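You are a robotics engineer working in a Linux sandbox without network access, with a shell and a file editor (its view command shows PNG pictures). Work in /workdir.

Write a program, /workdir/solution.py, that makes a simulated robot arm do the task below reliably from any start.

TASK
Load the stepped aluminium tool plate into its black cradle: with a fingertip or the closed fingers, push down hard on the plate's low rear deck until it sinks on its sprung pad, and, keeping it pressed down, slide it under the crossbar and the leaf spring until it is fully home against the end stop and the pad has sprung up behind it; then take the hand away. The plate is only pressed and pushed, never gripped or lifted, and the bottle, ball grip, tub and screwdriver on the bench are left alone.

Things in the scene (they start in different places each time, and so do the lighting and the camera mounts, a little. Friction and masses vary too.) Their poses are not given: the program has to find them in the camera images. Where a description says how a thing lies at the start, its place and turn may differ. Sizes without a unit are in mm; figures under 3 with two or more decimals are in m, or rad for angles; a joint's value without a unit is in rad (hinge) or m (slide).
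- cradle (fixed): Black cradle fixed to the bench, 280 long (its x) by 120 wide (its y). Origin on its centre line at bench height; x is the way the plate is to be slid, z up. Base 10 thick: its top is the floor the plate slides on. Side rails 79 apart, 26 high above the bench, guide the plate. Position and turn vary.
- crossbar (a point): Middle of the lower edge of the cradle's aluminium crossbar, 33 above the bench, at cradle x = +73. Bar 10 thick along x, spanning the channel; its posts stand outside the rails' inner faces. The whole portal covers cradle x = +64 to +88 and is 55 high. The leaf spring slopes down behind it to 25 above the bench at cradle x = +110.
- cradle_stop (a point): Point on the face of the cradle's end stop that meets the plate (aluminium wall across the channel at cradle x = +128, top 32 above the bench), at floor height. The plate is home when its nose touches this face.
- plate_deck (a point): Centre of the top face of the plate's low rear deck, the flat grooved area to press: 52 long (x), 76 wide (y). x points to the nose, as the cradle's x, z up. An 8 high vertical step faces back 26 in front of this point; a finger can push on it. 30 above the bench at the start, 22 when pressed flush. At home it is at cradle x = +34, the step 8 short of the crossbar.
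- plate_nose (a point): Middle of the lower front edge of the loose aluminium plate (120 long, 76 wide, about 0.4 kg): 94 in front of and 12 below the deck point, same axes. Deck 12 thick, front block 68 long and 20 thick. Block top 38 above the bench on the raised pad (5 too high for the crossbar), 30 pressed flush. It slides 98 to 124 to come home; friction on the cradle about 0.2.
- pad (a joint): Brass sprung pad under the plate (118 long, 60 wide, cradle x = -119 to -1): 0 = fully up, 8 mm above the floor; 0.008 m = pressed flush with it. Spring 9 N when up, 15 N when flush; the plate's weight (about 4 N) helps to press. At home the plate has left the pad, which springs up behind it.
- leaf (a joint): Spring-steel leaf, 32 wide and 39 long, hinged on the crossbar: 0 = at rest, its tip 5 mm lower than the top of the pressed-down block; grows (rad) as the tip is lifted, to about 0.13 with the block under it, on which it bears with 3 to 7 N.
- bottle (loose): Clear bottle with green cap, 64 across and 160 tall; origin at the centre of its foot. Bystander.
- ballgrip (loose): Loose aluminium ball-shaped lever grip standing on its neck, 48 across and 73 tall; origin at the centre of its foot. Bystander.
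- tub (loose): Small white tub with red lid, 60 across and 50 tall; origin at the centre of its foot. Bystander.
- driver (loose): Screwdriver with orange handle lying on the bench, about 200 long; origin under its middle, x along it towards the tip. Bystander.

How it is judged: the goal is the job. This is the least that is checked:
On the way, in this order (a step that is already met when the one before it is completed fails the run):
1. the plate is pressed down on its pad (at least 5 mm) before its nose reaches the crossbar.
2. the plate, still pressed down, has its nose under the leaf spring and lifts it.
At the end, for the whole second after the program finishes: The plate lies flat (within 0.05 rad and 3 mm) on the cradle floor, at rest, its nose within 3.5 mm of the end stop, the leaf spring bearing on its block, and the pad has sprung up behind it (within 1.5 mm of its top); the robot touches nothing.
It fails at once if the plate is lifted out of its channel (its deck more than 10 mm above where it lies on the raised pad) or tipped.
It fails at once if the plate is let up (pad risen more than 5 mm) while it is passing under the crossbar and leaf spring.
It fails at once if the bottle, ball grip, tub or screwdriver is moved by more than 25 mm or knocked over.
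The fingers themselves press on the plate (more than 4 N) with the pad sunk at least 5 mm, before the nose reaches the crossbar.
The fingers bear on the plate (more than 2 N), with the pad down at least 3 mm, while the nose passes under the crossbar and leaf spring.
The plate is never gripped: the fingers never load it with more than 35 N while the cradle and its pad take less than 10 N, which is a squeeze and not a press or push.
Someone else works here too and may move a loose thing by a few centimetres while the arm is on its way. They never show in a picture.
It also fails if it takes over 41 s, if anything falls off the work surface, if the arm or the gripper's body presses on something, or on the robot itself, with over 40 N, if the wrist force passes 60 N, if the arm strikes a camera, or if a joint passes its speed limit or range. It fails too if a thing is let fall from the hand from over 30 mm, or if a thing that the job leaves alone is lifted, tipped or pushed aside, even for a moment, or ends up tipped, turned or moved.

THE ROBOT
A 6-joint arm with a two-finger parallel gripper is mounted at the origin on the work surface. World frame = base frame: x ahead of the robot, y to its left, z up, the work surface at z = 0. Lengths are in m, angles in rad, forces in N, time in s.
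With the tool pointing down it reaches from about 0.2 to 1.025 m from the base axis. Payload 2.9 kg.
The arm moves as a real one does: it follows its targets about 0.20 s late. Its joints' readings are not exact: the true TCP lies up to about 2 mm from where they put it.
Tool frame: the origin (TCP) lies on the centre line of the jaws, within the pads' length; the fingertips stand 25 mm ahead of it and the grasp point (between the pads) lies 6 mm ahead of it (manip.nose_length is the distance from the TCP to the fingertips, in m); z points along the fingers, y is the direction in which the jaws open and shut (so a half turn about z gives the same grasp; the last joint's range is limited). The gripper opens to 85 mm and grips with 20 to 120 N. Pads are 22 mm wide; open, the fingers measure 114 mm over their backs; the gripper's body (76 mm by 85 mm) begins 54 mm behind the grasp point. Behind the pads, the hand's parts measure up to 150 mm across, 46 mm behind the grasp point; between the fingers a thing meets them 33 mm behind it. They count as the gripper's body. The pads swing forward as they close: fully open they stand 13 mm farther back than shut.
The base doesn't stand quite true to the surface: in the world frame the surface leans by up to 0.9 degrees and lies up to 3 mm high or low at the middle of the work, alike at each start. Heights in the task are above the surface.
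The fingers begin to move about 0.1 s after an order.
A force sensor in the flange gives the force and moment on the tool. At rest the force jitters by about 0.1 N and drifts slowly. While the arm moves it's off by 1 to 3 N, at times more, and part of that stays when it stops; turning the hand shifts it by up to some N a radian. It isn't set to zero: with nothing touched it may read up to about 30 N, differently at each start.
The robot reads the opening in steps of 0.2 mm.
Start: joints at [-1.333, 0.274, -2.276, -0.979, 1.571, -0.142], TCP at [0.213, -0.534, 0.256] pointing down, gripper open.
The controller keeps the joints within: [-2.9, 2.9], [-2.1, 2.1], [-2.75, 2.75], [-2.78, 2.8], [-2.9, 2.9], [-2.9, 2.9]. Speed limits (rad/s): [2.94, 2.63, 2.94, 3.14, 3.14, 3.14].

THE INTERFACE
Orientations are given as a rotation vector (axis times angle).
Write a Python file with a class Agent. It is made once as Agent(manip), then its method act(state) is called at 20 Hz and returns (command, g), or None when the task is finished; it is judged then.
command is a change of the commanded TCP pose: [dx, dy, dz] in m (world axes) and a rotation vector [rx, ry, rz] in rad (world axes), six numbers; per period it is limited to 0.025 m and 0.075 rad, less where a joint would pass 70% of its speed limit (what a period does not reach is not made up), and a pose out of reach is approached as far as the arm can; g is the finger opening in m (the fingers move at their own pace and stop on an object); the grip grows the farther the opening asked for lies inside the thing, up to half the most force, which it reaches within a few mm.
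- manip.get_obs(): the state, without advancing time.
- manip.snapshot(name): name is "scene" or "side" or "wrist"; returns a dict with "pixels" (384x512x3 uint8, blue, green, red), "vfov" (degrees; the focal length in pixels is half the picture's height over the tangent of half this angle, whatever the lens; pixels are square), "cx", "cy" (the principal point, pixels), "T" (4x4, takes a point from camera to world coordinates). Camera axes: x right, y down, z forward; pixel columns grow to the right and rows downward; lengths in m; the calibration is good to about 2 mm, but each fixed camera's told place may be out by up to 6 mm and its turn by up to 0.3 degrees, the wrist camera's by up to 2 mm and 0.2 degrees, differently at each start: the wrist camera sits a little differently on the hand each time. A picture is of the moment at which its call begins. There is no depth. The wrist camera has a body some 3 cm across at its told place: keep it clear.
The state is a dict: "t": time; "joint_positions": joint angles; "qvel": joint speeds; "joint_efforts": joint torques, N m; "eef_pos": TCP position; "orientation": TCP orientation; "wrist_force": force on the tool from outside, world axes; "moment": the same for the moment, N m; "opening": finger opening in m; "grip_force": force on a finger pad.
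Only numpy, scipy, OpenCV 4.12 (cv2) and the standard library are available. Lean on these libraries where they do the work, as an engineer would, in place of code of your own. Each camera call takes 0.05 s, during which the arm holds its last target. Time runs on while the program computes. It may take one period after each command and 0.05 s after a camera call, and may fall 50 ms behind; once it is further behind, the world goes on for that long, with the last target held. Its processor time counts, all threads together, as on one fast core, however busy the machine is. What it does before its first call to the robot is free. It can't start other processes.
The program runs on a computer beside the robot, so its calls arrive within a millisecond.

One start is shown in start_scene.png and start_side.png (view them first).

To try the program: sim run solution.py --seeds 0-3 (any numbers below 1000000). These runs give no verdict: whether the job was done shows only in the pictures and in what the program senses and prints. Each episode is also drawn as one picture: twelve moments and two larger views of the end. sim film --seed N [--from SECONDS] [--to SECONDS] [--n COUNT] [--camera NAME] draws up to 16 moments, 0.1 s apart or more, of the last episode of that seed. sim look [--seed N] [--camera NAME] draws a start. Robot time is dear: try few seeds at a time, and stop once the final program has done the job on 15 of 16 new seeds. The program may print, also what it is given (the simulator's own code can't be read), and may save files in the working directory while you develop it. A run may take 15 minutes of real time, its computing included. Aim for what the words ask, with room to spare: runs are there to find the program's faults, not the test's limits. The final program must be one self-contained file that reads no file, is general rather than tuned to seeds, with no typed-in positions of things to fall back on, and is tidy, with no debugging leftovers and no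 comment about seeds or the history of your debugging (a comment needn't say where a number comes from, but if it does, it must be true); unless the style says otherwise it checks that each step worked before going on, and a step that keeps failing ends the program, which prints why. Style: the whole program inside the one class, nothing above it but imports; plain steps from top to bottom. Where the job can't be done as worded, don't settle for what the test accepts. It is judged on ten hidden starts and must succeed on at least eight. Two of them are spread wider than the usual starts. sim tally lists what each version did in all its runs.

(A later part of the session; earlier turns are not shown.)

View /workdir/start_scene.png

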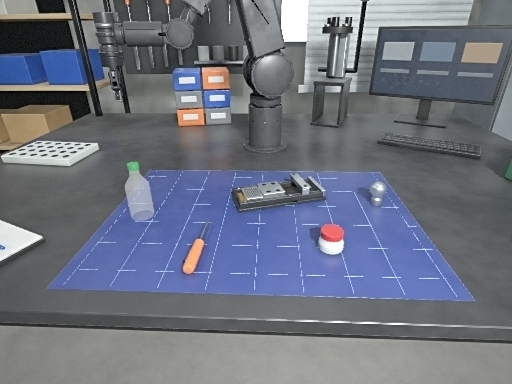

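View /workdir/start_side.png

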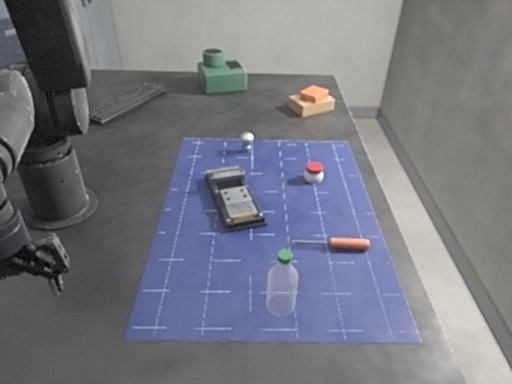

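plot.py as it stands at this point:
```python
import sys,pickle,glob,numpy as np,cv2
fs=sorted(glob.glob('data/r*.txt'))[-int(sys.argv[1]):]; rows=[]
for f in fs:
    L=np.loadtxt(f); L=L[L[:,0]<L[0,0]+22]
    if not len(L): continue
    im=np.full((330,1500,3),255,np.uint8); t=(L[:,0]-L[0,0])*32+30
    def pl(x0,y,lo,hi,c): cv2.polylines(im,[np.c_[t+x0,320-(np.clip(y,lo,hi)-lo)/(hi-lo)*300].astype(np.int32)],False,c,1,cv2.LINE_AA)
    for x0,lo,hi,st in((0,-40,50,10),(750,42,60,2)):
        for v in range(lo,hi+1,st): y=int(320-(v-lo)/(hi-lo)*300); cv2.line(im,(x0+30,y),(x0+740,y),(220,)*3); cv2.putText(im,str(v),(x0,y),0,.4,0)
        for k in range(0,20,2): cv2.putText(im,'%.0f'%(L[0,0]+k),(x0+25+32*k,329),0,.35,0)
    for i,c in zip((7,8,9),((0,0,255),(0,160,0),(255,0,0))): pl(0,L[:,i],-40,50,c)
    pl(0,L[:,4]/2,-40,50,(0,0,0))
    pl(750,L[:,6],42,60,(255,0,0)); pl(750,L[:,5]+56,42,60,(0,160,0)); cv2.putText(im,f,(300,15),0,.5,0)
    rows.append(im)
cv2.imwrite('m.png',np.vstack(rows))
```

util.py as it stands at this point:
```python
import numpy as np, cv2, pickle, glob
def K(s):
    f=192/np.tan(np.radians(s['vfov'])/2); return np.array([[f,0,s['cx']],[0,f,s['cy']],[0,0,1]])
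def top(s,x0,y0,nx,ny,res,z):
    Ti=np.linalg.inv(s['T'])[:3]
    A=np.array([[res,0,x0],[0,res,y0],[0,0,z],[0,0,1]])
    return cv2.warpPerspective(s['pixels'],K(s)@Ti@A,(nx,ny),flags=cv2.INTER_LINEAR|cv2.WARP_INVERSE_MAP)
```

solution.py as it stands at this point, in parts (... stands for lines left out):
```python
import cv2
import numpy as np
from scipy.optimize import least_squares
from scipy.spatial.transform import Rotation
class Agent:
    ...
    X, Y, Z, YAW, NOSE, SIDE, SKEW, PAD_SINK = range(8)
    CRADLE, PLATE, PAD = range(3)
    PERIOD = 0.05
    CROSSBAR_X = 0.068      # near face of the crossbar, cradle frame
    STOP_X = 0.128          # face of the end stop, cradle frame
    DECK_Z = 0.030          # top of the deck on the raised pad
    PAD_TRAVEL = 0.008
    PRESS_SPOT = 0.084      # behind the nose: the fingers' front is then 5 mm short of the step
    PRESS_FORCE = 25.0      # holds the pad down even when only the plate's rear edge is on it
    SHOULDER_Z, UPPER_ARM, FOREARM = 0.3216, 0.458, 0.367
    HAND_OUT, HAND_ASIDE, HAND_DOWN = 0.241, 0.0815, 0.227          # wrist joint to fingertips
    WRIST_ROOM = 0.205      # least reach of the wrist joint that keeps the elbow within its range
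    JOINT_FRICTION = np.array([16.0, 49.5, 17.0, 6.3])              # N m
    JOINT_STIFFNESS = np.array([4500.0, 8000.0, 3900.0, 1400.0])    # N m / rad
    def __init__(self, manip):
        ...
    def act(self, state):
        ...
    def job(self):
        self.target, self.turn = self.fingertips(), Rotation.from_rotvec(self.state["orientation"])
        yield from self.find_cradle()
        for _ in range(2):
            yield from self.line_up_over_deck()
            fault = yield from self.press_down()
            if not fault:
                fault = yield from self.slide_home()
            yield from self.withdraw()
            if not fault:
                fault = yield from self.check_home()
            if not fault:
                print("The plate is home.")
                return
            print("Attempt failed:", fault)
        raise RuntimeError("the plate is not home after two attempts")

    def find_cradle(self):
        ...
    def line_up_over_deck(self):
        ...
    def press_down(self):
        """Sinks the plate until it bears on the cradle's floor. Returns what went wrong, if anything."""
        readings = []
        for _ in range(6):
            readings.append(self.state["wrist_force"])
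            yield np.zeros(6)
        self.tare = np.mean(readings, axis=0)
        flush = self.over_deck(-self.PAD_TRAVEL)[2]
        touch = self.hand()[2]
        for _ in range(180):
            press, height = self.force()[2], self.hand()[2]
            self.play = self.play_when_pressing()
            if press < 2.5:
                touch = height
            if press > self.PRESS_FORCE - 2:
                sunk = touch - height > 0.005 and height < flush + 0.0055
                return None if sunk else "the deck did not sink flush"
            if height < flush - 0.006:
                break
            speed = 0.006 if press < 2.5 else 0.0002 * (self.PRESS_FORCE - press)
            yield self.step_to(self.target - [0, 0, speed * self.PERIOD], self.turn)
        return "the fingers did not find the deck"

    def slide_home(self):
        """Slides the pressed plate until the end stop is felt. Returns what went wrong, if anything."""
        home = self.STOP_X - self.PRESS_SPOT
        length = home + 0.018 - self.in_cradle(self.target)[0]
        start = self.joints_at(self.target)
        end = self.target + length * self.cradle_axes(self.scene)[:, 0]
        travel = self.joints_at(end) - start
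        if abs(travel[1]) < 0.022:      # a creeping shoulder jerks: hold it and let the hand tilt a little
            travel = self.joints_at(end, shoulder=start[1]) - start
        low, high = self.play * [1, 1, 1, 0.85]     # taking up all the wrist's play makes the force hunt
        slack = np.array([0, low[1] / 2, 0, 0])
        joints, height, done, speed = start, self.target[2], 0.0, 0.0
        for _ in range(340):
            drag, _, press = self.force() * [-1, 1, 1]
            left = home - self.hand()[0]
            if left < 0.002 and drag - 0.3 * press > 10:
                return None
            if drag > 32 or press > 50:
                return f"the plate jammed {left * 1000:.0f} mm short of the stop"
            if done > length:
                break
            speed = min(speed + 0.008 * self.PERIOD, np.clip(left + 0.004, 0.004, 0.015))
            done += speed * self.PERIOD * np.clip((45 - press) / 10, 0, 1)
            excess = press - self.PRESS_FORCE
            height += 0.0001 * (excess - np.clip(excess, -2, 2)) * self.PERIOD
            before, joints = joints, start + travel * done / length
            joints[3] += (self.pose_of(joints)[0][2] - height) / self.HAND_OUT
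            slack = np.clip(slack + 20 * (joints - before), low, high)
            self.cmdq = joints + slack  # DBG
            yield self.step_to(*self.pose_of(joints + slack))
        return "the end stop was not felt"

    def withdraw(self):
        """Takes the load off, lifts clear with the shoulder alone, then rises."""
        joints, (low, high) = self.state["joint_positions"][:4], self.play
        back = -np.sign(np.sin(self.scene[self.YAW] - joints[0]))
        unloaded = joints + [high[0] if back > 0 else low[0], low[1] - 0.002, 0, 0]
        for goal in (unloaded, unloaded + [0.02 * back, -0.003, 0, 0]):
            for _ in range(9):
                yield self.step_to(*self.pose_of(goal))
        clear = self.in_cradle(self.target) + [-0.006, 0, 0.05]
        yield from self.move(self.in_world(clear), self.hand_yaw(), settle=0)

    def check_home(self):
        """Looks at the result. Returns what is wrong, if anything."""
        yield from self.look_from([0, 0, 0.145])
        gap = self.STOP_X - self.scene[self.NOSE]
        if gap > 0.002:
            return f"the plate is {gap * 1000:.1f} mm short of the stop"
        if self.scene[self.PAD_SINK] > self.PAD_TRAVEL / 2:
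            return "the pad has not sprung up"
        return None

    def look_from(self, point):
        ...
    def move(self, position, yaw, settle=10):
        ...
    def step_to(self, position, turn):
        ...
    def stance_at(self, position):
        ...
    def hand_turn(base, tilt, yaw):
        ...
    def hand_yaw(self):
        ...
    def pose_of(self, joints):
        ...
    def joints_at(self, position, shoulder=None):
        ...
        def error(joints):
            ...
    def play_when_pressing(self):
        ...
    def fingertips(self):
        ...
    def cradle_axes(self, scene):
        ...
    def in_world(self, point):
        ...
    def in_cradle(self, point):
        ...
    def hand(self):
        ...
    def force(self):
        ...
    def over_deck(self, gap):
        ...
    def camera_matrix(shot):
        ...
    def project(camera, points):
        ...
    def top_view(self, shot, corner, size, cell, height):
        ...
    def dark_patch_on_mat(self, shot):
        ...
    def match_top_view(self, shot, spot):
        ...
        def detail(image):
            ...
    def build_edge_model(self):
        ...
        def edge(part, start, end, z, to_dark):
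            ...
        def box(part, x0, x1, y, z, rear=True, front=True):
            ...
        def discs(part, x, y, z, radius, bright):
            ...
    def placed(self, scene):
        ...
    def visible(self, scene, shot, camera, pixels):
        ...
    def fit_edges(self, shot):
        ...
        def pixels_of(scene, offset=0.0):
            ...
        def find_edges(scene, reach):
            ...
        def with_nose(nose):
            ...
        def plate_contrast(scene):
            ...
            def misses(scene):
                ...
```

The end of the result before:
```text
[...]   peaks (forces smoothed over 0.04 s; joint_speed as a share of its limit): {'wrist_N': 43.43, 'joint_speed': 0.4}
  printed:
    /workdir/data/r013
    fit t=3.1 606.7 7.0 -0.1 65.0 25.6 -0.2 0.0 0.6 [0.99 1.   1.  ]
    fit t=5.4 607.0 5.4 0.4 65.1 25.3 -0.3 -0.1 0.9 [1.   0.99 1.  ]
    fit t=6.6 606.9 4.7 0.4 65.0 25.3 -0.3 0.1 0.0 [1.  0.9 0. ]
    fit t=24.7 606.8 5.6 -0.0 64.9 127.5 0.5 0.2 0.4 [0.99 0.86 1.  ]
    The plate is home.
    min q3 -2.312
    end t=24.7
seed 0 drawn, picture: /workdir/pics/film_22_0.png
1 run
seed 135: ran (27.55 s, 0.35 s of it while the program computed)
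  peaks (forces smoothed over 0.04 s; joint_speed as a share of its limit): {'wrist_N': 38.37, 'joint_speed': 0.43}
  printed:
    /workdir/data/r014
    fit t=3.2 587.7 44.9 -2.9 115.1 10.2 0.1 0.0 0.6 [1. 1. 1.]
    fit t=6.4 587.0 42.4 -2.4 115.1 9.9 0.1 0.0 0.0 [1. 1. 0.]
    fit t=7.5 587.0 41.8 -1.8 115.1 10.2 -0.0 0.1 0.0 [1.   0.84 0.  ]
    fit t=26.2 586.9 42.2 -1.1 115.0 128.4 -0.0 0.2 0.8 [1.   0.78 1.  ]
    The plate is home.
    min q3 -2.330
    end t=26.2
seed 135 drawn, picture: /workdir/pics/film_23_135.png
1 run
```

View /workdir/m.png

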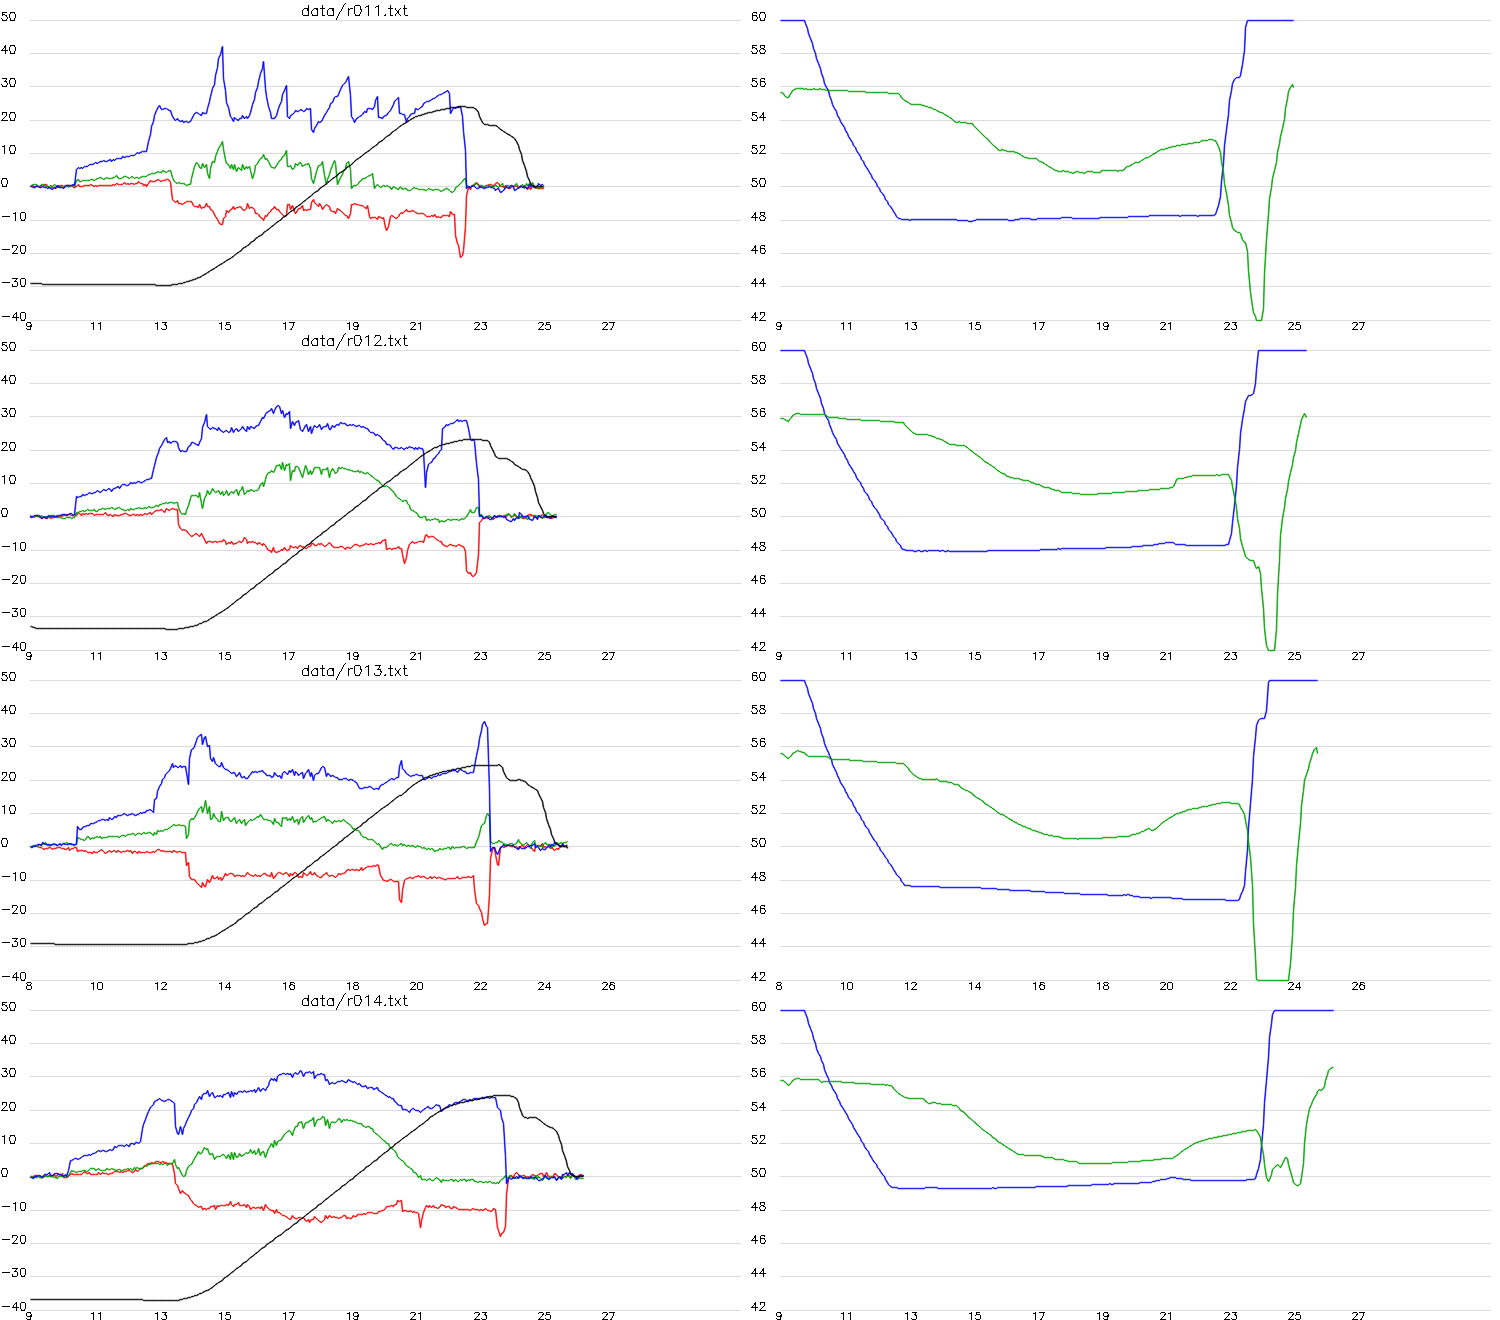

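```bash
cd /workdir; python3 - <<'E'
s=open('solution.py').read()
def rep(a,b,n=1):
    global s
    assert s.count(a)==n,(a,s.count(a))
    s=s.replace(a,b)
s=''.join(l for l in s.splitlines(True) if '# DBG' not in l)
rep("drag - 0.3 * press > 10","drag > 9.5 + 0.3 * min(press, self.PRESS_FORCE)")
rep("np.clip(left + 0.004, 0.004, 0.015)","np.clip(left + 0.004, 0.0035, 0.015)")
rep('''        for goal in (unloaded, unloaded + [0.02 * back, -0.003, 0, 0]):
            for _ in range(9):
''','''        for goal, periods in ((unloaded, 6), (unloaded + [0.02 * back, -0.003, 0, 0], 11)):
            for _ in range(periods):
''')
rep('''                sunk = touch - height > 0.005 and height < flush + 0.0055
                return None if sunk else "the deck did not sink flush"
''','''                sunk = touch - height > 0.005 or self.scene[self.NOSE] > self.CROSSBAR_X
                return None if sunk and height < flush + 0.0055 else "the deck did not sink flush"
''')
rep("speed = 0.006 if press < 2.5 else 0.0002 * (self.PRESS_FORCE - press)","speed = 0.0002 * (self.PRESS_FORCE - press)")
rep("> self.PAD_TRAVEL / 2","> 0.005")
rep('print("The plate is home.")','print(f"The plate is home, its nose seen {(self.STOP_X - self.scene[self.NOSE]) * 1000:.1f} mm from the stop.")')
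open('solution.py','w').write(s)
E
cat solution.py wrap.txt > dev.py; cat >> dev.py <<'E'
    def force(s):
        f = Base.force(s)
        if not hasattr(s, 'faked') and s.hand()[0] > 0.0422:
            s.faked = 1; f = f + [-12, 0, 0]
        return f
E
sim run dev.py --seeds 5; python3 plot.py 1; cat solution.py | sed -n 1,250p
```

```text
seed 5: stopped at 3.30 s: the program stopped with an error, or used up its computing time (3.3 s)
  peaks (forces smoothed over 0.04 s; joint_speed as a share of its limit): {'wrist_N': 0.69, 'joint_speed': 0.31}
  printed:
    Traceback (most recent call last):
      File "/workdir/dev.py", line 465, in act
        r = Base.act(s, st)
      File "/workdir/dev.py", line 45, in act
        command = next(self.steps, None)
      File "/workdir/dev.py", line 55, in job
        yield from self.find_cradle()
      File "/workdir/dev.py", line 78, in find_cradle
        if self.fit_edges(shot):
           ~~~~~~~~~~~~~~^^^^^^
      File "/workdir/dev.py", line 462, in fit_edges
        print('fit t=%.1f' % s.state['t'], ' '.join('%.1f' % x for x in v), np.round(getattr(s, 'quality', r), 2))
                                                                            ~~~~~~~~^^^^^^^^^^^^^^^^^^^^^^^^^^^^^
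    numpy._core._exceptions._UFuncOutputCastingError: Cannot cast ufunc 'multiply' output from dtype('float64') to dtype('bool') with casting rule 'same_kind'
    /workdir/data/r015
seed 5 drawn, picture: /workdir/pics/film_24_5.png
1 run
import cv2
import numpy as np
from scipy.optimize import least_squares
from scipy.spatial.transform import Rotation


class Agent:
    """Presses the tool plate down with the closed fingers and slides it home in its cradle.

    Lengths are in m and forces in N; the hand's position is that of its fingertips. The scene
    estimate is one vector: the cradle's x, y, z and yaw in the world; then, in the cradle's frame,
    the x of the plate's nose, the plate's sideways offset and skew, and how far the pad is sunk.

    Under load, friction gives each joint a dead band: one that has to reverse stands still while
    the others move on, which can drive the fingers into the plate. Moves under load are therefore
    planned in the first four joints (base, shoulder, elbow, wrist) with that play taken up, and
    the wrist alone regulates the pressing force.
    """

    X, Y, Z, YAW, NOSE, SIDE, SKEW, PAD_SINK = range(8)
    CRADLE, PLATE, PAD = range(3)
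    PERIOD = 0.05

    CROSSBAR_X = 0.068      # near face of the crossbar, cradle frame
    STOP_X = 0.128          # face of the end stop, cradle frame
    DECK_Z = 0.030          # top of the deck on the raised pad
    PAD_TRAVEL = 0.008
    PRESS_SPOT = 0.084      # behind the nose: the fingers' front is then 5 mm short of the step
    PRESS_FORCE = 25.0      # holds the pad down even when only the plate's rear edge is on it

    SHOULDER_Z, UPPER_ARM, FOREARM = 0.3216, 0.458, 0.367
    HAND_OUT, HAND_ASIDE, HAND_DOWN = 0.241, 0.0815, 0.227          # wrist joint to fingertips
    WRIST_ROOM = 0.205      # least reach of the wrist joint that keeps the elbow within its range
    JOINT_FRICTION = np.array([16.0, 49.5, 17.0, 6.3])              # N m
    JOINT_STIFFNESS = np.array([4500.0, 8000.0, 3900.0, 1400.0])    # N m / rad

    def __init__(self, manip):
        self.manip = manip
        self.build_edge_model()
        self.steps = self.job()

    def act(self, state):
        self.state = state
        try:
            command = next(self.steps, None)
        except RuntimeError as reason:
            print("Stopped:", reason)
            return None
        return None if command is None else (command, 0.0)

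    # ------------------------------------------------------------------ the job

    def job(self):
        self.target, self.turn = self.fingertips(), Rotation.from_rotvec(self.state["orientation"])
        yield from self.find_cradle()
        for _ in range(2):
            yield from self.line_up_over_deck()
            fault = yield from self.press_down()
            if not fault:
                fault = yield from self.slide_home()
            yield from self.withdraw()
            if not fault:
                fault = yield from self.check_home()
            if not fault:
                print(f"The plate is home, its nose seen {(self.STOP_X - self.scene[self.NOSE]) * 1000:.1f} mm from the stop.")
                return
            print("Attempt failed:", fault)
        raise RuntimeError("the plate is not home after two attempts")

    def find_cradle(self):
        """Finds the cradle roughly with the scene camera, then exactly with the wrist camera."""
        spot = self.dark_patch_on_mat(self.manip.snapshot("scene"))
        bearing = np.arctan2(spot[1], spot[0])
        for offset in ([-0.04, 0, 0], [-0.07, 0.07, 0], [-0.02, -0.07, 0]):
            yield from self.move([*spot, 0.245] + Rotation.from_euler("z", bearing).apply(offset), bearing)
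            shot = self.manip.snapshot("wrist")
            self.scene = self.match_top_view(shot, spot)
            if self.fit_edges(shot):
                break
        else:
            raise RuntimeError("the wrist camera cannot make out the cradle")
        yield from self.look_from([-0.085, 0, 0.12])

    def line_up_over_deck(self):
        """Brings the fingertips just above the deck, following the plate if it has been moved."""
        for _ in range(3):
            nose = self.scene[self.NOSE]
            yield from self.look_from(self.over_deck(0.032))
            if abs(self.scene[self.NOSE] - nose) < 0.005:
                yield from self.move(self.in_world(self.over_deck(0.008)), self.hand_yaw())
                return
        raise RuntimeError("the plate does not stay where it was seen")

    def press_down(self):
        """Sinks the plate until it bears on the cradle's floor. Returns what went wrong, if anything."""
        readings = []
        for _ in range(6):
            readings.append(self.state["wrist_force"])
            yield np.zeros(6)
        self.tare = np.mean(readings, axis=0)
        flush = self.over_deck(-self.PAD_TRAVEL)[2]
        touch = self.hand()[2]
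        for _ in range(180):
            press, height = self.force()[2], self.hand()[2]
            self.play = self.play_when_pressing()
            if press < 2.5:
                touch = height
            if press > self.PRESS_FORCE - 2:
                sunk = touch - height > 0.005 or self.scene[self.NOSE] > self.CROSSBAR_X
                return None if sunk and height < flush + 0.0055 else "the deck did not sink flush"
            if height < flush - 0.006:
                break
            speed = 0.0002 * (self.PRESS_FORCE - press)
            yield self.step_to(self.target - [0, 0, speed * self.PERIOD], self.turn)
        return "the fingers did not find the deck"

    def slide_home(self):
        """Slides the pressed plate until the end stop is felt. Returns what went wrong, if anything."""
        home = self.STOP_X - self.PRESS_SPOT
        length = home + 0.018 - self.in_cradle(self.target)[0]
        start = self.joints_at(self.target)
        end = self.target + length * self.cradle_axes(self.scene)[:, 0]
        travel = self.joints_at(end) - start
        if abs(travel[1]) < 0.022:      # a creeping shoulder jerks: hold it and let the hand tilt a little
            travel = self.joints_at(end, shoulder=start[1]) - start
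        low, high = self.play * [1, 1, 1, 0.85]     # taking up all the wrist's play makes the force hunt
        slack = np.array([0, low[1] / 2, 0, 0])
        joints, height, done, speed = start, self.target[2], 0.0, 0.0
        for _ in range(340):
            drag, _, press = self.force() * [-1, 1, 1]
            left = home - self.hand()[0]
            if left < 0.002 and drag > 9.5 + 0.3 * min(press, self.PRESS_FORCE):
                return None
            if drag > 32 or press > 50:
                return f"the plate jammed {left * 1000:.0f} mm short of the stop"
            if done > length:
                break
            speed = min(speed + 0.008 * self.PERIOD, np.clip(left + 0.004, 0.0035, 0.015))
            done += speed * self.PERIOD * np.clip((45 - press) / 10, 0, 1)
            excess = press - self.PRESS_FORCE
            height += 0.0001 * (excess - np.clip(excess, -2, 2)) * self.PERIOD
            before, joints = joints, start + travel * done / length
            joints[3] += (self.pose_of(joints)[0][2] - height) / self.HAND_OUT
            slack = np.clip(slack + 20 * (joints - before), low, high)
            yield self.step_to(*self.pose_of(joints + slack))
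        return "the end stop was not felt"

    def withdraw(self):
        """Takes the load off, lifts clear with the shoulder alone, then rises."""
        joints, (low, high) = self.state["joint_positions"][:4], self.play
        back = -np.sign(np.sin(self.scene[self.YAW] - joints[0]))
        unloaded = joints + [high[0] if back > 0 else low[0], low[1] - 0.002, 0, 0]
        for goal, periods in ((unloaded, 6), (unloaded + [0.02 * back, -0.003, 0, 0], 11)):
            for _ in range(periods):
                yield self.step_to(*self.pose_of(goal))
        clear = self.in_cradle(self.target) + [-0.006, 0, 0.05]
        yield from self.move(self.in_world(clear), self.hand_yaw(), settle=0)

    def check_home(self):
        """Looks at the result. Returns what is wrong, if anything."""
        yield from self.look_from([0, 0, 0.145])
        gap = self.STOP_X - self.scene[self.NOSE]
        if gap > 0.002:
            return f"the plate is {gap * 1000:.1f} mm short of the stop"
        if self.scene[self.PAD_SINK] > 0.005:
            return "the pad has not sprung up"
        return None

    def look_from(self, point):
        """Updates the scene from a point in the cradle's frame, or from a spot near it."""
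        for offset in ([0, 0, 0], [0, 0.025, 0.04], [-0.02, -0.025, 0.08]):
            yield from self.move(self.in_world(np.add(point, offset)), self.hand_yaw())
            if self.fit_edges(self.manip.snapshot("wrist")):
                return
        raise RuntimeError("the wrist camera cannot make out the plate in its cradle")

    # ------------------------------------------------------------------ motion

    def move(self, position, yaw, settle=10):
        """Moves smoothly in a straight line, then waits some periods for the arm to settle."""
        origin, facing, turn = self.target, self.turn, self.hand_turn(*self.stance_at(position), yaw)
        line, swing = position - origin, (turn * facing.inv()).as_rotvec()
        seconds = max(0.45 + np.linalg.norm(line) / 0.3, 0.3 + np.linalg.norm(swing) / 0.95)
        for phase in np.linspace(0, 1, int(seconds / self.PERIOD) + 1)[1:]:
            share = 3 * phase**2 - 2 * phase**3
            yield self.step_to(origin + share * line, Rotation.from_rotvec(share * swing) * facing)
        for _ in range(settle):
            yield np.zeros(6)

    def step_to(self, position, turn):
        """The command that takes the commanded pose to the given one."""
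        nose = [0, 0, self.manip.nose_length]
        shift = position - turn.apply(nose) - (self.target - self.turn.apply(nose))
        swing = (turn * self.turn.inv()).as_rotvec()
        self.target, self.turn = position, turn
        return np.r_[shift, swing]

    def stance_at(self, position):
        """The base's angle and the hand's tilt for a position: upright unless too near the base."""
        reach = np.sqrt(position[0]**2 + position[1]**2 - self.HAND_ASIDE**2)
        base = np.arctan2(position[1], position[0]) - np.arctan2(self.HAND_ASIDE, reach)
        room = min(reach - self.WRIST_ROOM, self.HAND_OUT)
        hand = np.hypot(self.HAND_OUT, self.HAND_DOWN)
        return base, np.arccos(room / hand) - np.arccos(self.HAND_OUT / hand)

    @staticmethod
    def hand_turn(base, tilt, yaw):
        """Pointing down at a yaw, then tilted towards the base."""
        return Rotation.from_euler("yz", [tilt, base]) * Rotation.from_euler("xz", [np.pi, yaw - base])

    def hand_yaw(self):
        """Along the cradle with the camera ahead, as nearly as the last joint's range allows."""
        base, _ = self.stance_at(self.scene[:3])
        return base + np.clip((self.scene[self.YAW] - base + np.pi) % (2 * np.pi) - np.pi, -2.65, 2.65)

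    def pose_of(self, joints):
        """The hand's position and turn for the first four joints, with the fifth at a right angle."""
        base, shoulder, elbow, wrist = joints
        tilt = shoulder - elbow + wrist - np.pi / 2
        reach = self.UPPER_ARM * np.sin(shoulder) + self.FOREARM * np.sin(shoulder - elbow)
        height = self.SHOULDER_Z + self.UPPER_ARM * np.cos(shoulder) + self.FOREARM * np.cos(shoulder - elbow)
        hand = Rotation.from_euler("yz", [tilt, base]).apply([self.HAND_OUT, self.HAND_ASIDE, -self.HAND_DOWN])
        position = hand + [reach * np.cos(base), reach * np.sin(base), height]
        return position, self.hand_turn(base, tilt, self.hand_yaw())

    def joints_at(self, position, shoulder=None):
        """The first four joints for a position: with the hand's usual tilt, or with a given shoulder."""
        def error(joints):
            off_tilt = joints[1] - joints[2] + joints[3] - np.pi / 2 - self.stance_at(position)[1]
            return np.r_[self.pose_of(joints)[0] - position, off_tilt if shoulder is None else joints[1] - shoulder]

        return least_squares(error, self.state["joint_positions"][:4], method="lm").x

    def play_when_pressing(self):
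        """How far down and up each joint's target can go, while pressing, before the joint follows.

        Going down, shoulder and elbow turn forwards and the wrist backwards; the base stands
        still, and its effort tells where in its dead band.
        """
        used = self.JOINT_FRICTION * [0, 1, 1, -1]
        used[0] = np.clip(self.state["joint_efforts"][0], -self.JOINT_FRICTION[0], self.JOINT_FRICTION[0])
        return (np.array([-self.JOINT_FRICTION, self.JOINT_FRICTION]) - used) / self.JOINT_STIFFNESS

    def fingertips(self):
        turn = Rotation.from_rotvec(self.state["orientation"])
        return self.state["eef_pos"] + turn.apply([0, 0, self.manip.nose_length])

    # ------------------------------------------------------------------ the cradle's frame

    def cradle_axes(self, scene):
/workdir/plot.py:4: UserWarning: loadtxt: input contained no data: "data/r015.txt"
  L=np.loadtxt(f); L=L[L[:,0]<L[0,0]+22]
Traceback (most recent call last):
  File "/workdir/plot.py", line 4, in <module>
    L=np.loadtxt(f); L=L[L[:,0]<L[0,0]+22]
                         ~^^^^^
IndexError: too many indices for array: array is 1-dimensional, but 2 were indexed
```

```bash
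cd /workdir; python3 - <<'E'
s=open('solution.py').read()
def rep(a,b,n=1):
    global s
    assert s.count(a)==n,(a,s.count(a))
    s=s.replace(a,b)
a=s.index('        """The command that takes the commanded pose'); b=s.index("    def stance_at")
s=s[:a]+'''        """The command that takes the commanded pose to the given one, as far as one period may."""
        nose = [0, 0, self.manip.nose_length]
        tcp = self.target - self.turn.apply(nose)
        command = np.r_[position - turn.apply(nose) - tcp, (turn * self.turn.inv()).as_rotvec()]
        command /= max(1, np.linalg.norm(command[:3]) / 0.024)
        self.turn = Rotation.from_rotvec(command[3:]) * self.turn
        self.target = tcp + command[:3] + self.turn.apply(nose)
        return command

'''+s[b:]
rep('''                print(f"The plate is home, its nose seen {(self.STOP_X - self.scene[self.NOSE]) * 1000:.1f} mm from the stop.")
''','''                gap = self.STOP_X - self.scene[self.NOSE]
                print(f"The plate is home, its nose seen {gap * 1000:.1f} mm from the stop.")
''')
open('solution.py','w').write(s)
E
sed -i "s/np.round(getattr(s, 'quality', r), 2)/r/" wrap.txt
cat solution.py wrap.txt > dev.py; cat >> dev.py <<'E'
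    def force(s):
        f = Base.force(s)
        if not hasattr(s, 'faked') and s.hand()[0] > 0.0422:
            s.faked = 1; f = f + [-12, 0, 0]
        return f
E
sim run dev.py --seeds 5; sed -i 's/L=L\[L\[:,0\]<L\[0,0\]+22\]/L=L[L[:,0]>L[-1,0]-22]/' plot.py; python3 plot.py 1
cat > vis.py <<'E'
from util import *
ims=[]
for f in sorted(glob.glob('data/r*.pkl'))[3:15]:
    S=pickle.load(open(f,'rb'))['shots']; ims.append(np.hstack([cv2.resize(S[i][1]['pixels'][:300,96:416],None,fx=.8,fy=.8,interpolation=cv2.INTER_AREA) for i in (1,-1)]))
cv2.imwrite('m2.png',np.vstack([np.hstack(ims[i:i+3]) for i in range(0,12,3)]))
E
python3 vis.py
```

View /workdir/m.png

View /workdir/m2.png

```text
seed 5: ran (35.75 s, 0.35 s of it while the program computed)
  peaks (forces smoothed over 0.04 s; joint_speed as a share of its limit): {'wrist_N': 36.01, 'joint_speed': 0.42}
  printed:
    /workdir/data/r016
    fit t=3.2 491.2 99.1 -0.2 78.7 5.8 -0.1 0.1 0.0 True
    fit t=5.7 490.3 100.3 0.0 78.8 5.5 -0.0 -0.1 0.0 True
    fit t=6.8 490.1 99.6 0.3 78.8 5.4 -0.0 -0.2 0.0 True
    fit t=24.2 489.5 100.2 0.3 78.8 124.9 0.8 0.3 -0.1 True
    Attempt failed: the plate is 3.1 mm short of the stop
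    fit t=25.5 489.6 99.4 -0.7 79.0 125.0 0.7 -0.0 0.0 True
    fit t=34.4 489.6 100.3 0.1 78.8 127.2 -0.3 0.7 0.1 True
    The plate is home, its nose seen 0.8 mm from the stop.
    min q3 -2.608
    end t=34.4
seed 5 drawn, picture: /workdir/pics/film_25_5.png
1 run
```

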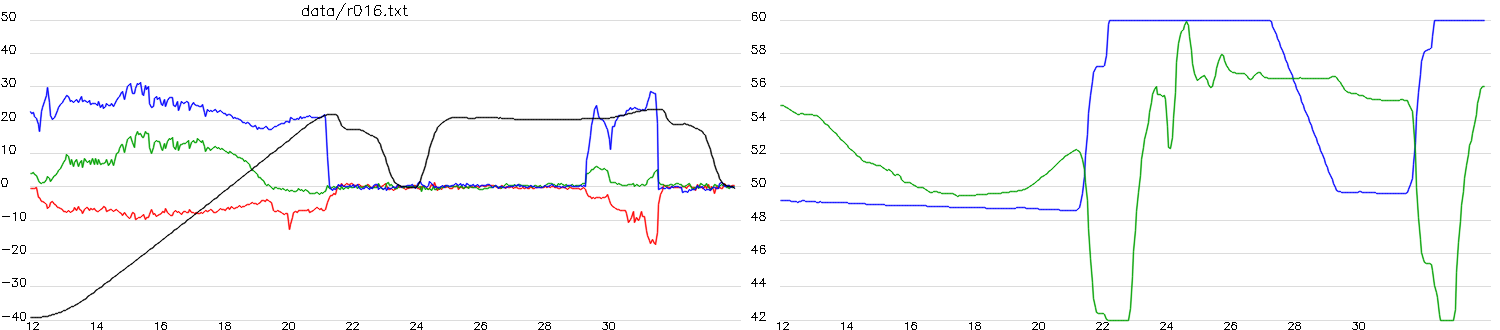

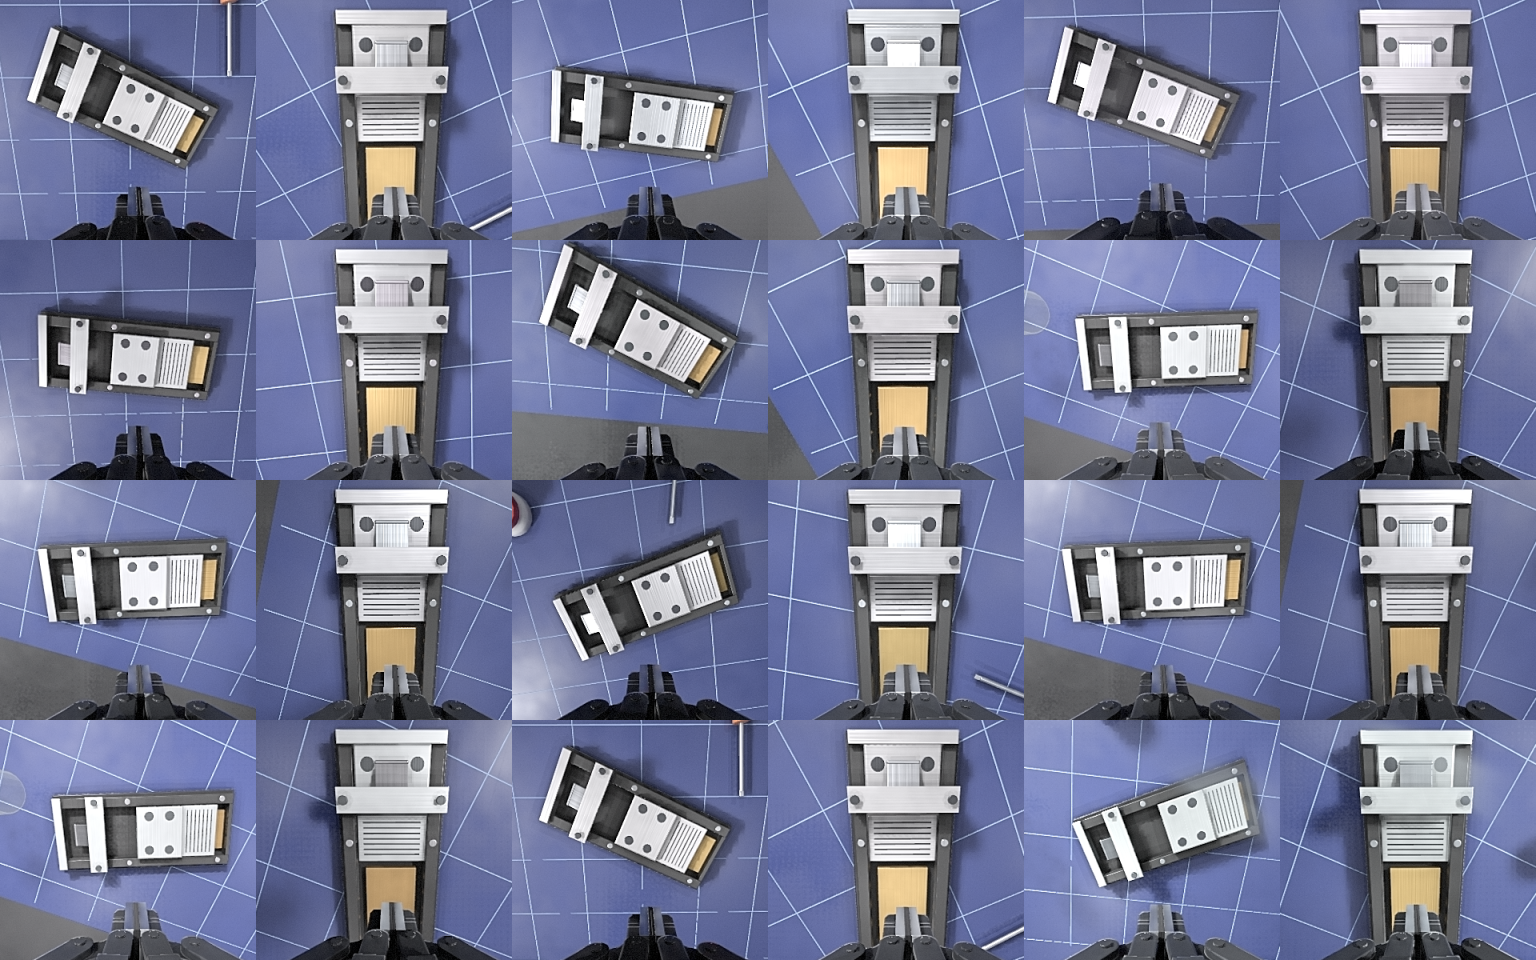

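```bash
cd /workdir; sim run solution.py --seeds 2000-2007
```

```text
seed 2000: ran (26.67 s, 0.33 s of it while the program computed)
  peaks (forces smoothed over 0.04 s; joint_speed as a share of its limit): {'wrist_N': 34.73, 'joint_speed': 0.42}
  printed:
    The plate is home, its nose seen -0.5 mm from the stop.
seed 2001: ran (28.17 s, 0.32 s of it while the program computed)
  peaks (forces smoothed over 0.04 s; joint_speed as a share of its limit): {'wrist_N': 30.55, 'joint_speed': 0.42}
  printed:
    The plate is home, its nose seen 0.1 mm from the stop.
seed 2002: ran (26.17 s, 0.32 s of it while the program computed)
  peaks (forces smoothed over 0.04 s; joint_speed as a share of its limit): {'wrist_N': 37.98, 'joint_speed': 0.4}
  printed:
    The plate is home, its nose seen 0.4 mm from the stop.
seed 2003: ran (26.16 s, 0.31 s of it while the program computed)
  peaks (forces smoothed over 0.04 s; joint_speed as a share of its limit): {'wrist_N': 31.42, 'joint_speed': 0.42}
  printed:
    The plate is home, its nose seen -0.0 mm from the stop.
seed 2004: ran (27.02 s, 0.38 s of it while the program computed)
  peaks (forces smoothed over 0.04 s; joint_speed as a share of its limit): {'wrist_N': 33.09, 'joint_speed': 0.41}
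  printed:
    The plate is home, its nose seen 0.3 mm from the stop.
seed 2005: ran (28.32 s, 0.28 s of it while the program computed)
  peaks (forces smoothed over 0.04 s; joint_speed as a share of its limit): {'wrist_N': 39.05, 'joint_speed': 0.42}
  printed:
    The plate is home, its nose seen -0.1 mm from the stop.
seed 2006: ran (27.52 s, 0.38 s of it while the program computed)
  peaks (forces smoothed over 0.04 s; joint_speed as a share of its limit): {'wrist_N': 33.63, 'joint_speed': 0.42}
  printed:
    The plate is home, its nose seen 0.5 mm from the stop.
seed 2007: ran (27.82 s, 0.32 s of it while the program computed)
  peaks (forces smoothed over 0.04 s; joint_speed as a share of its limit): {'wrist_N': 30.28, 'joint_speed': 0.42}
  printed:
    The plate is home, its nose seen 0.2 mm from the stop.
seed 2000 drawn, picture: /workdir/pics/film_33_2000.png
seed 2001 drawn, picture: /workdir/pics/film_33_2001.png
seed 2002 drawn, picture: /workdir/pics/film_33_2002.png
seed 2003 drawn, picture: /workdir/pics/film_33_2003.png
seed 2004 drawn, picture: /workdir/pics/film_33_2004.png
seed 2005 drawn, picture: /workdir/pics/film_33_2005.png
seed 2006 drawn, picture: /workdir/pics/film_33_2006.png
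seed 2007 drawn, picture: /workdir/pics/film_33_2007.png
8 run
```

```bash
cd /workdir; sim run solution.py --seeds 2008-2015 | grep -v drawn; python3 - <<'E'
import cv2,glob,numpy as np
ims=[]
for s in range(2000,2016):
    im=cv2.imread(glob.glob(f'pics/film_*_{s}.png')[0])
    ims.append(np.hstack([im[0:225,0:300],im[450:675,900:1200],cv2.resize(im[675:,:600],(300,225),interpolation=cv2.INTER_AREA)]))
cv2.imwrite('m.png',np.vstack([np.hstack(ims[i:i+2]) for i in range(0,16,2)]))
E
sim tally
```

View /workdir/m.png

```text
seed 2008: ran (27.37 s, 0.33 s of it while the program computed)
  peaks (forces smoothed over 0.04 s; joint_speed as a share of its limit): {'wrist_N': 39.12, 'joint_speed': 0.38}
  printed:
    The plate is home, its nose seen 0.4 mm from the stop.
seed 2009: ran (26.94 s, 0.34 s of it while the program computed)
  peaks (forces smoothed over 0.04 s; joint_speed as a share of its limit): {'wrist_N': 32.76, 'joint_speed': 0.41}
  printed:
    The plate is home, its nose seen 0.3 mm from the stop.
seed 2010: ran (25.77 s, 0.32 s of it while the program computed)
  peaks (forces smoothed over 0.04 s; joint_speed as a share of its limit): {'wrist_N': 36.96, 'joint_speed': 0.42}
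  printed:
    The plate is home, its nose seen 0.3 mm from the stop.
seed 2011: ran (26.48 s, 0.33 s of it while the program computed)
  peaks (forces smoothed over 0.04 s; joint_speed as a share of its limit): {'wrist_N': 33.54, 'joint_speed': 0.41}
  printed:
    The plate is home, its nose seen 0.1 mm from the stop.
seed 2012: ran (25.77 s, 0.33 s of it while the program computed)
  peaks (forces smoothed over 0.04 s; joint_speed as a share of its limit): {'wrist_N': 31.22, 'joint_speed': 0.42}
  printed:
    The plate is home, its nose seen 0.4 mm from the stop.
seed 2013: ran (26.22 s, 0.28 s of it while the program computed)
  peaks (forces smoothed over 0.04 s; joint_speed as a share of its limit): {'wrist_N': 35.25, 'joint_speed': 0.42}
  printed:
    The plate is home, its nose seen -0.1 mm from the stop.
seed 2014: ran (26.44 s, 0.29 s of it while the program computed)
  peaks (forces smoothed over 0.04 s; joint_speed as a share of its limit): {'wrist_N': 30.63, 'joint_speed': 0.41}
  printed:
    The plate is home, its nose seen 0.3 mm from the stop.
seed 2015: ran (28.81 s, 0.31 s of it while the program computed)
  peaks (forces smoothed over 0.04 s; joint_speed as a share of its limit): {'wrist_N': 33.1, 'joint_speed': 0.42}
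  printed:
    The plate is home, its nose seen -0.6 mm from the stop.
8 run
versions 1-2: 2 runs
version 3, dev.py: 1 runs, on seeds 0; peak wrist force 60 N, highest fall 0 mm, largest shift of a thing to be left alone 0 mm
version 4, dev.py: 1 runs, on seeds 0; peak wrist force 47 N, highest fall 0 mm, largest shift of a thing to be left alone 0 mm
version 5, dev.py: 1 runs, on seeds 1; peak wrist force 60 N, highest fall 0 mm, largest shift of a thing to be left alone 0 mm
version 6, probe2.py: 1 runs, on seeds 2; peak wrist force 1 N, highest fall 0 mm, largest shift of a thing to be left alone 0 mm
version 7, dev.py: 2 runs, on seeds 0-1; peak wrist force 51 N, highest fall 0 mm, largest shift of a thing to be left alone 0 mm
version 8, dev.py: 3 runs, on seeds 0-1,3; peak wrist force 44 N, highest fall 0 mm, largest shift of a thing to be left alone 0 mm
version 9, dev.py: 4 runs, on seeds 0,2,4,6; peak wrist force 38 N, highest fall 0 mm, largest shift of a thing to be left alone 0 mm
version 10, dev.py: 4 runs, on seeds 107,116,132,139; peak wrist force 42 N, highest fall 0 mm, largest shift of a thing to be left alone 0 mm
version 11, dev.py: 4 runs, on seeds 0,116,132,135; peak wrist force 44 N, highest fall 0 mm, largest shift of a thing to be left alone 0 mm
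version 12, dev.py: 1 runs, on seeds 5; peak wrist force 1 N, highest fall 0 mm, largest shift of a thing to be left alone 0 mm
version 13, dev.py: 1 runs, on seeds 5; peak wrist force 36 N, highest fall 0 mm, largest shift of a thing to be left alone 0 mm
version 14, solution.py as it stands: 16 runs, on seeds 2000-2015; peak wrist force 39 N, highest fall 0 mm, largest shift of a thing to be left alone 0 mm
```

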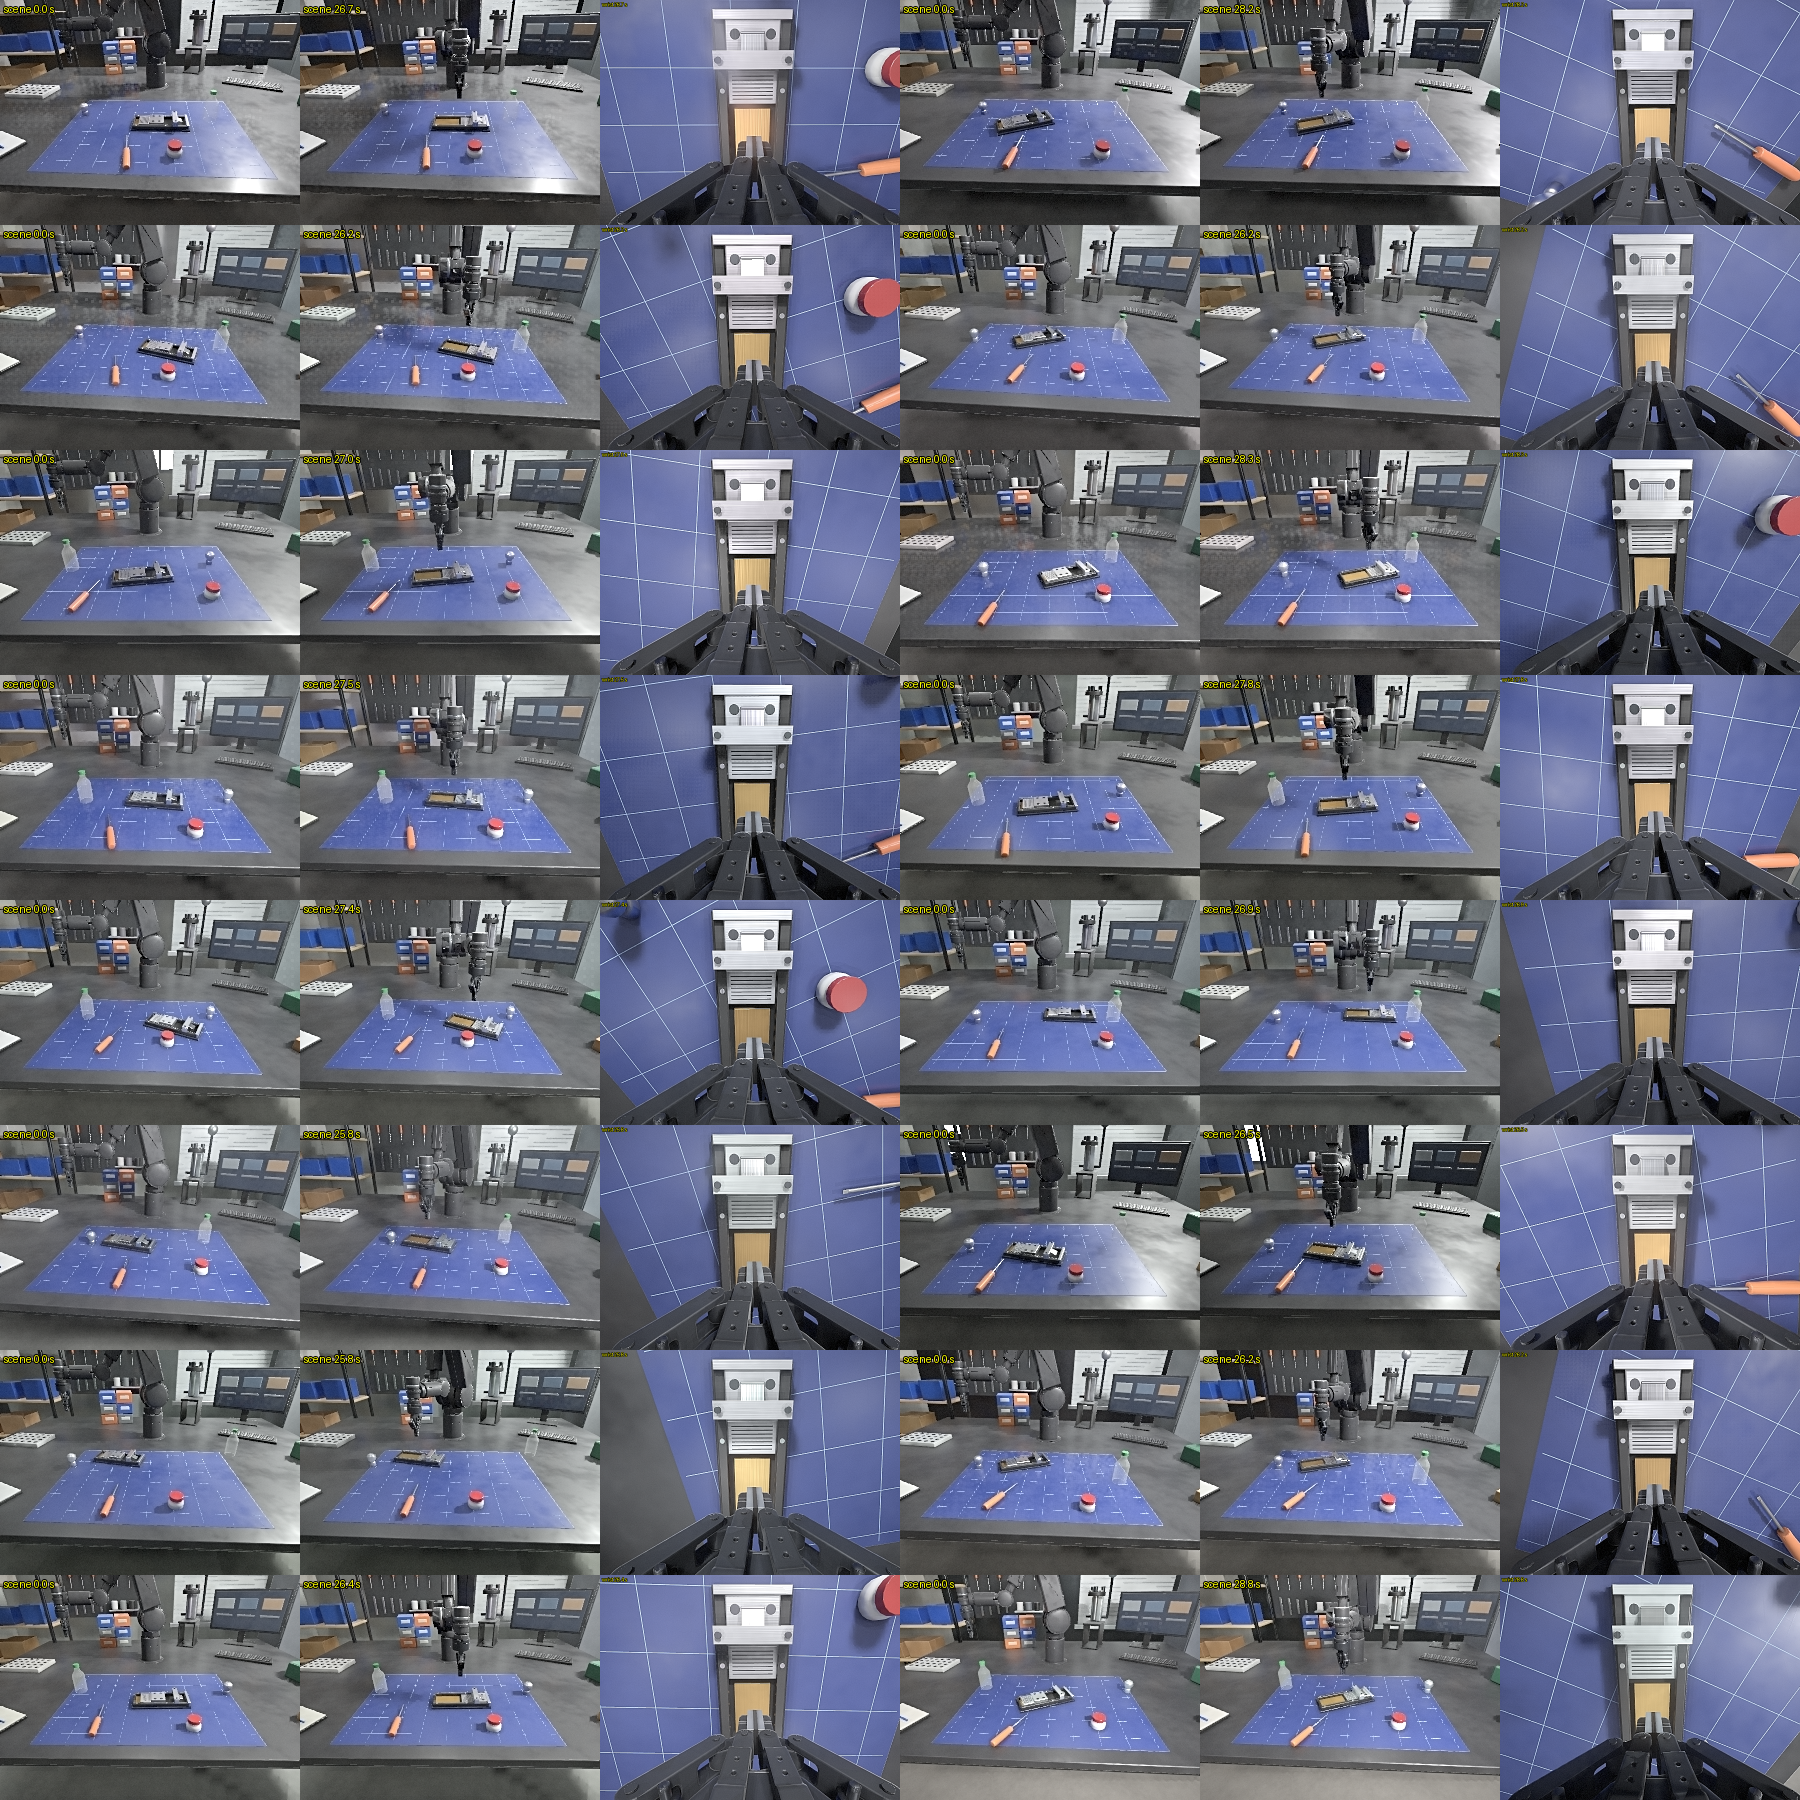

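```bash
cd /workdir; grep -nEi "dbg|seed|open\(|pickle|quality|self\.match\b|print\(" solution.py; grep -nE "^[^ ]" solution.py; wc -l solution.py
```

```text
47:            print("Stopped:", reason)
66:                print(f"The plate is home, its nose seen {gap * 1000:.1f} mm from the stop.")
68:            print("Attempt failed:", fault)
1:import cv2
2:import numpy as np
3:from scipy.optimize import least_squares
4:from scipy.spatial.transform import Rotation
7:class Agent:
448 solution.py
```

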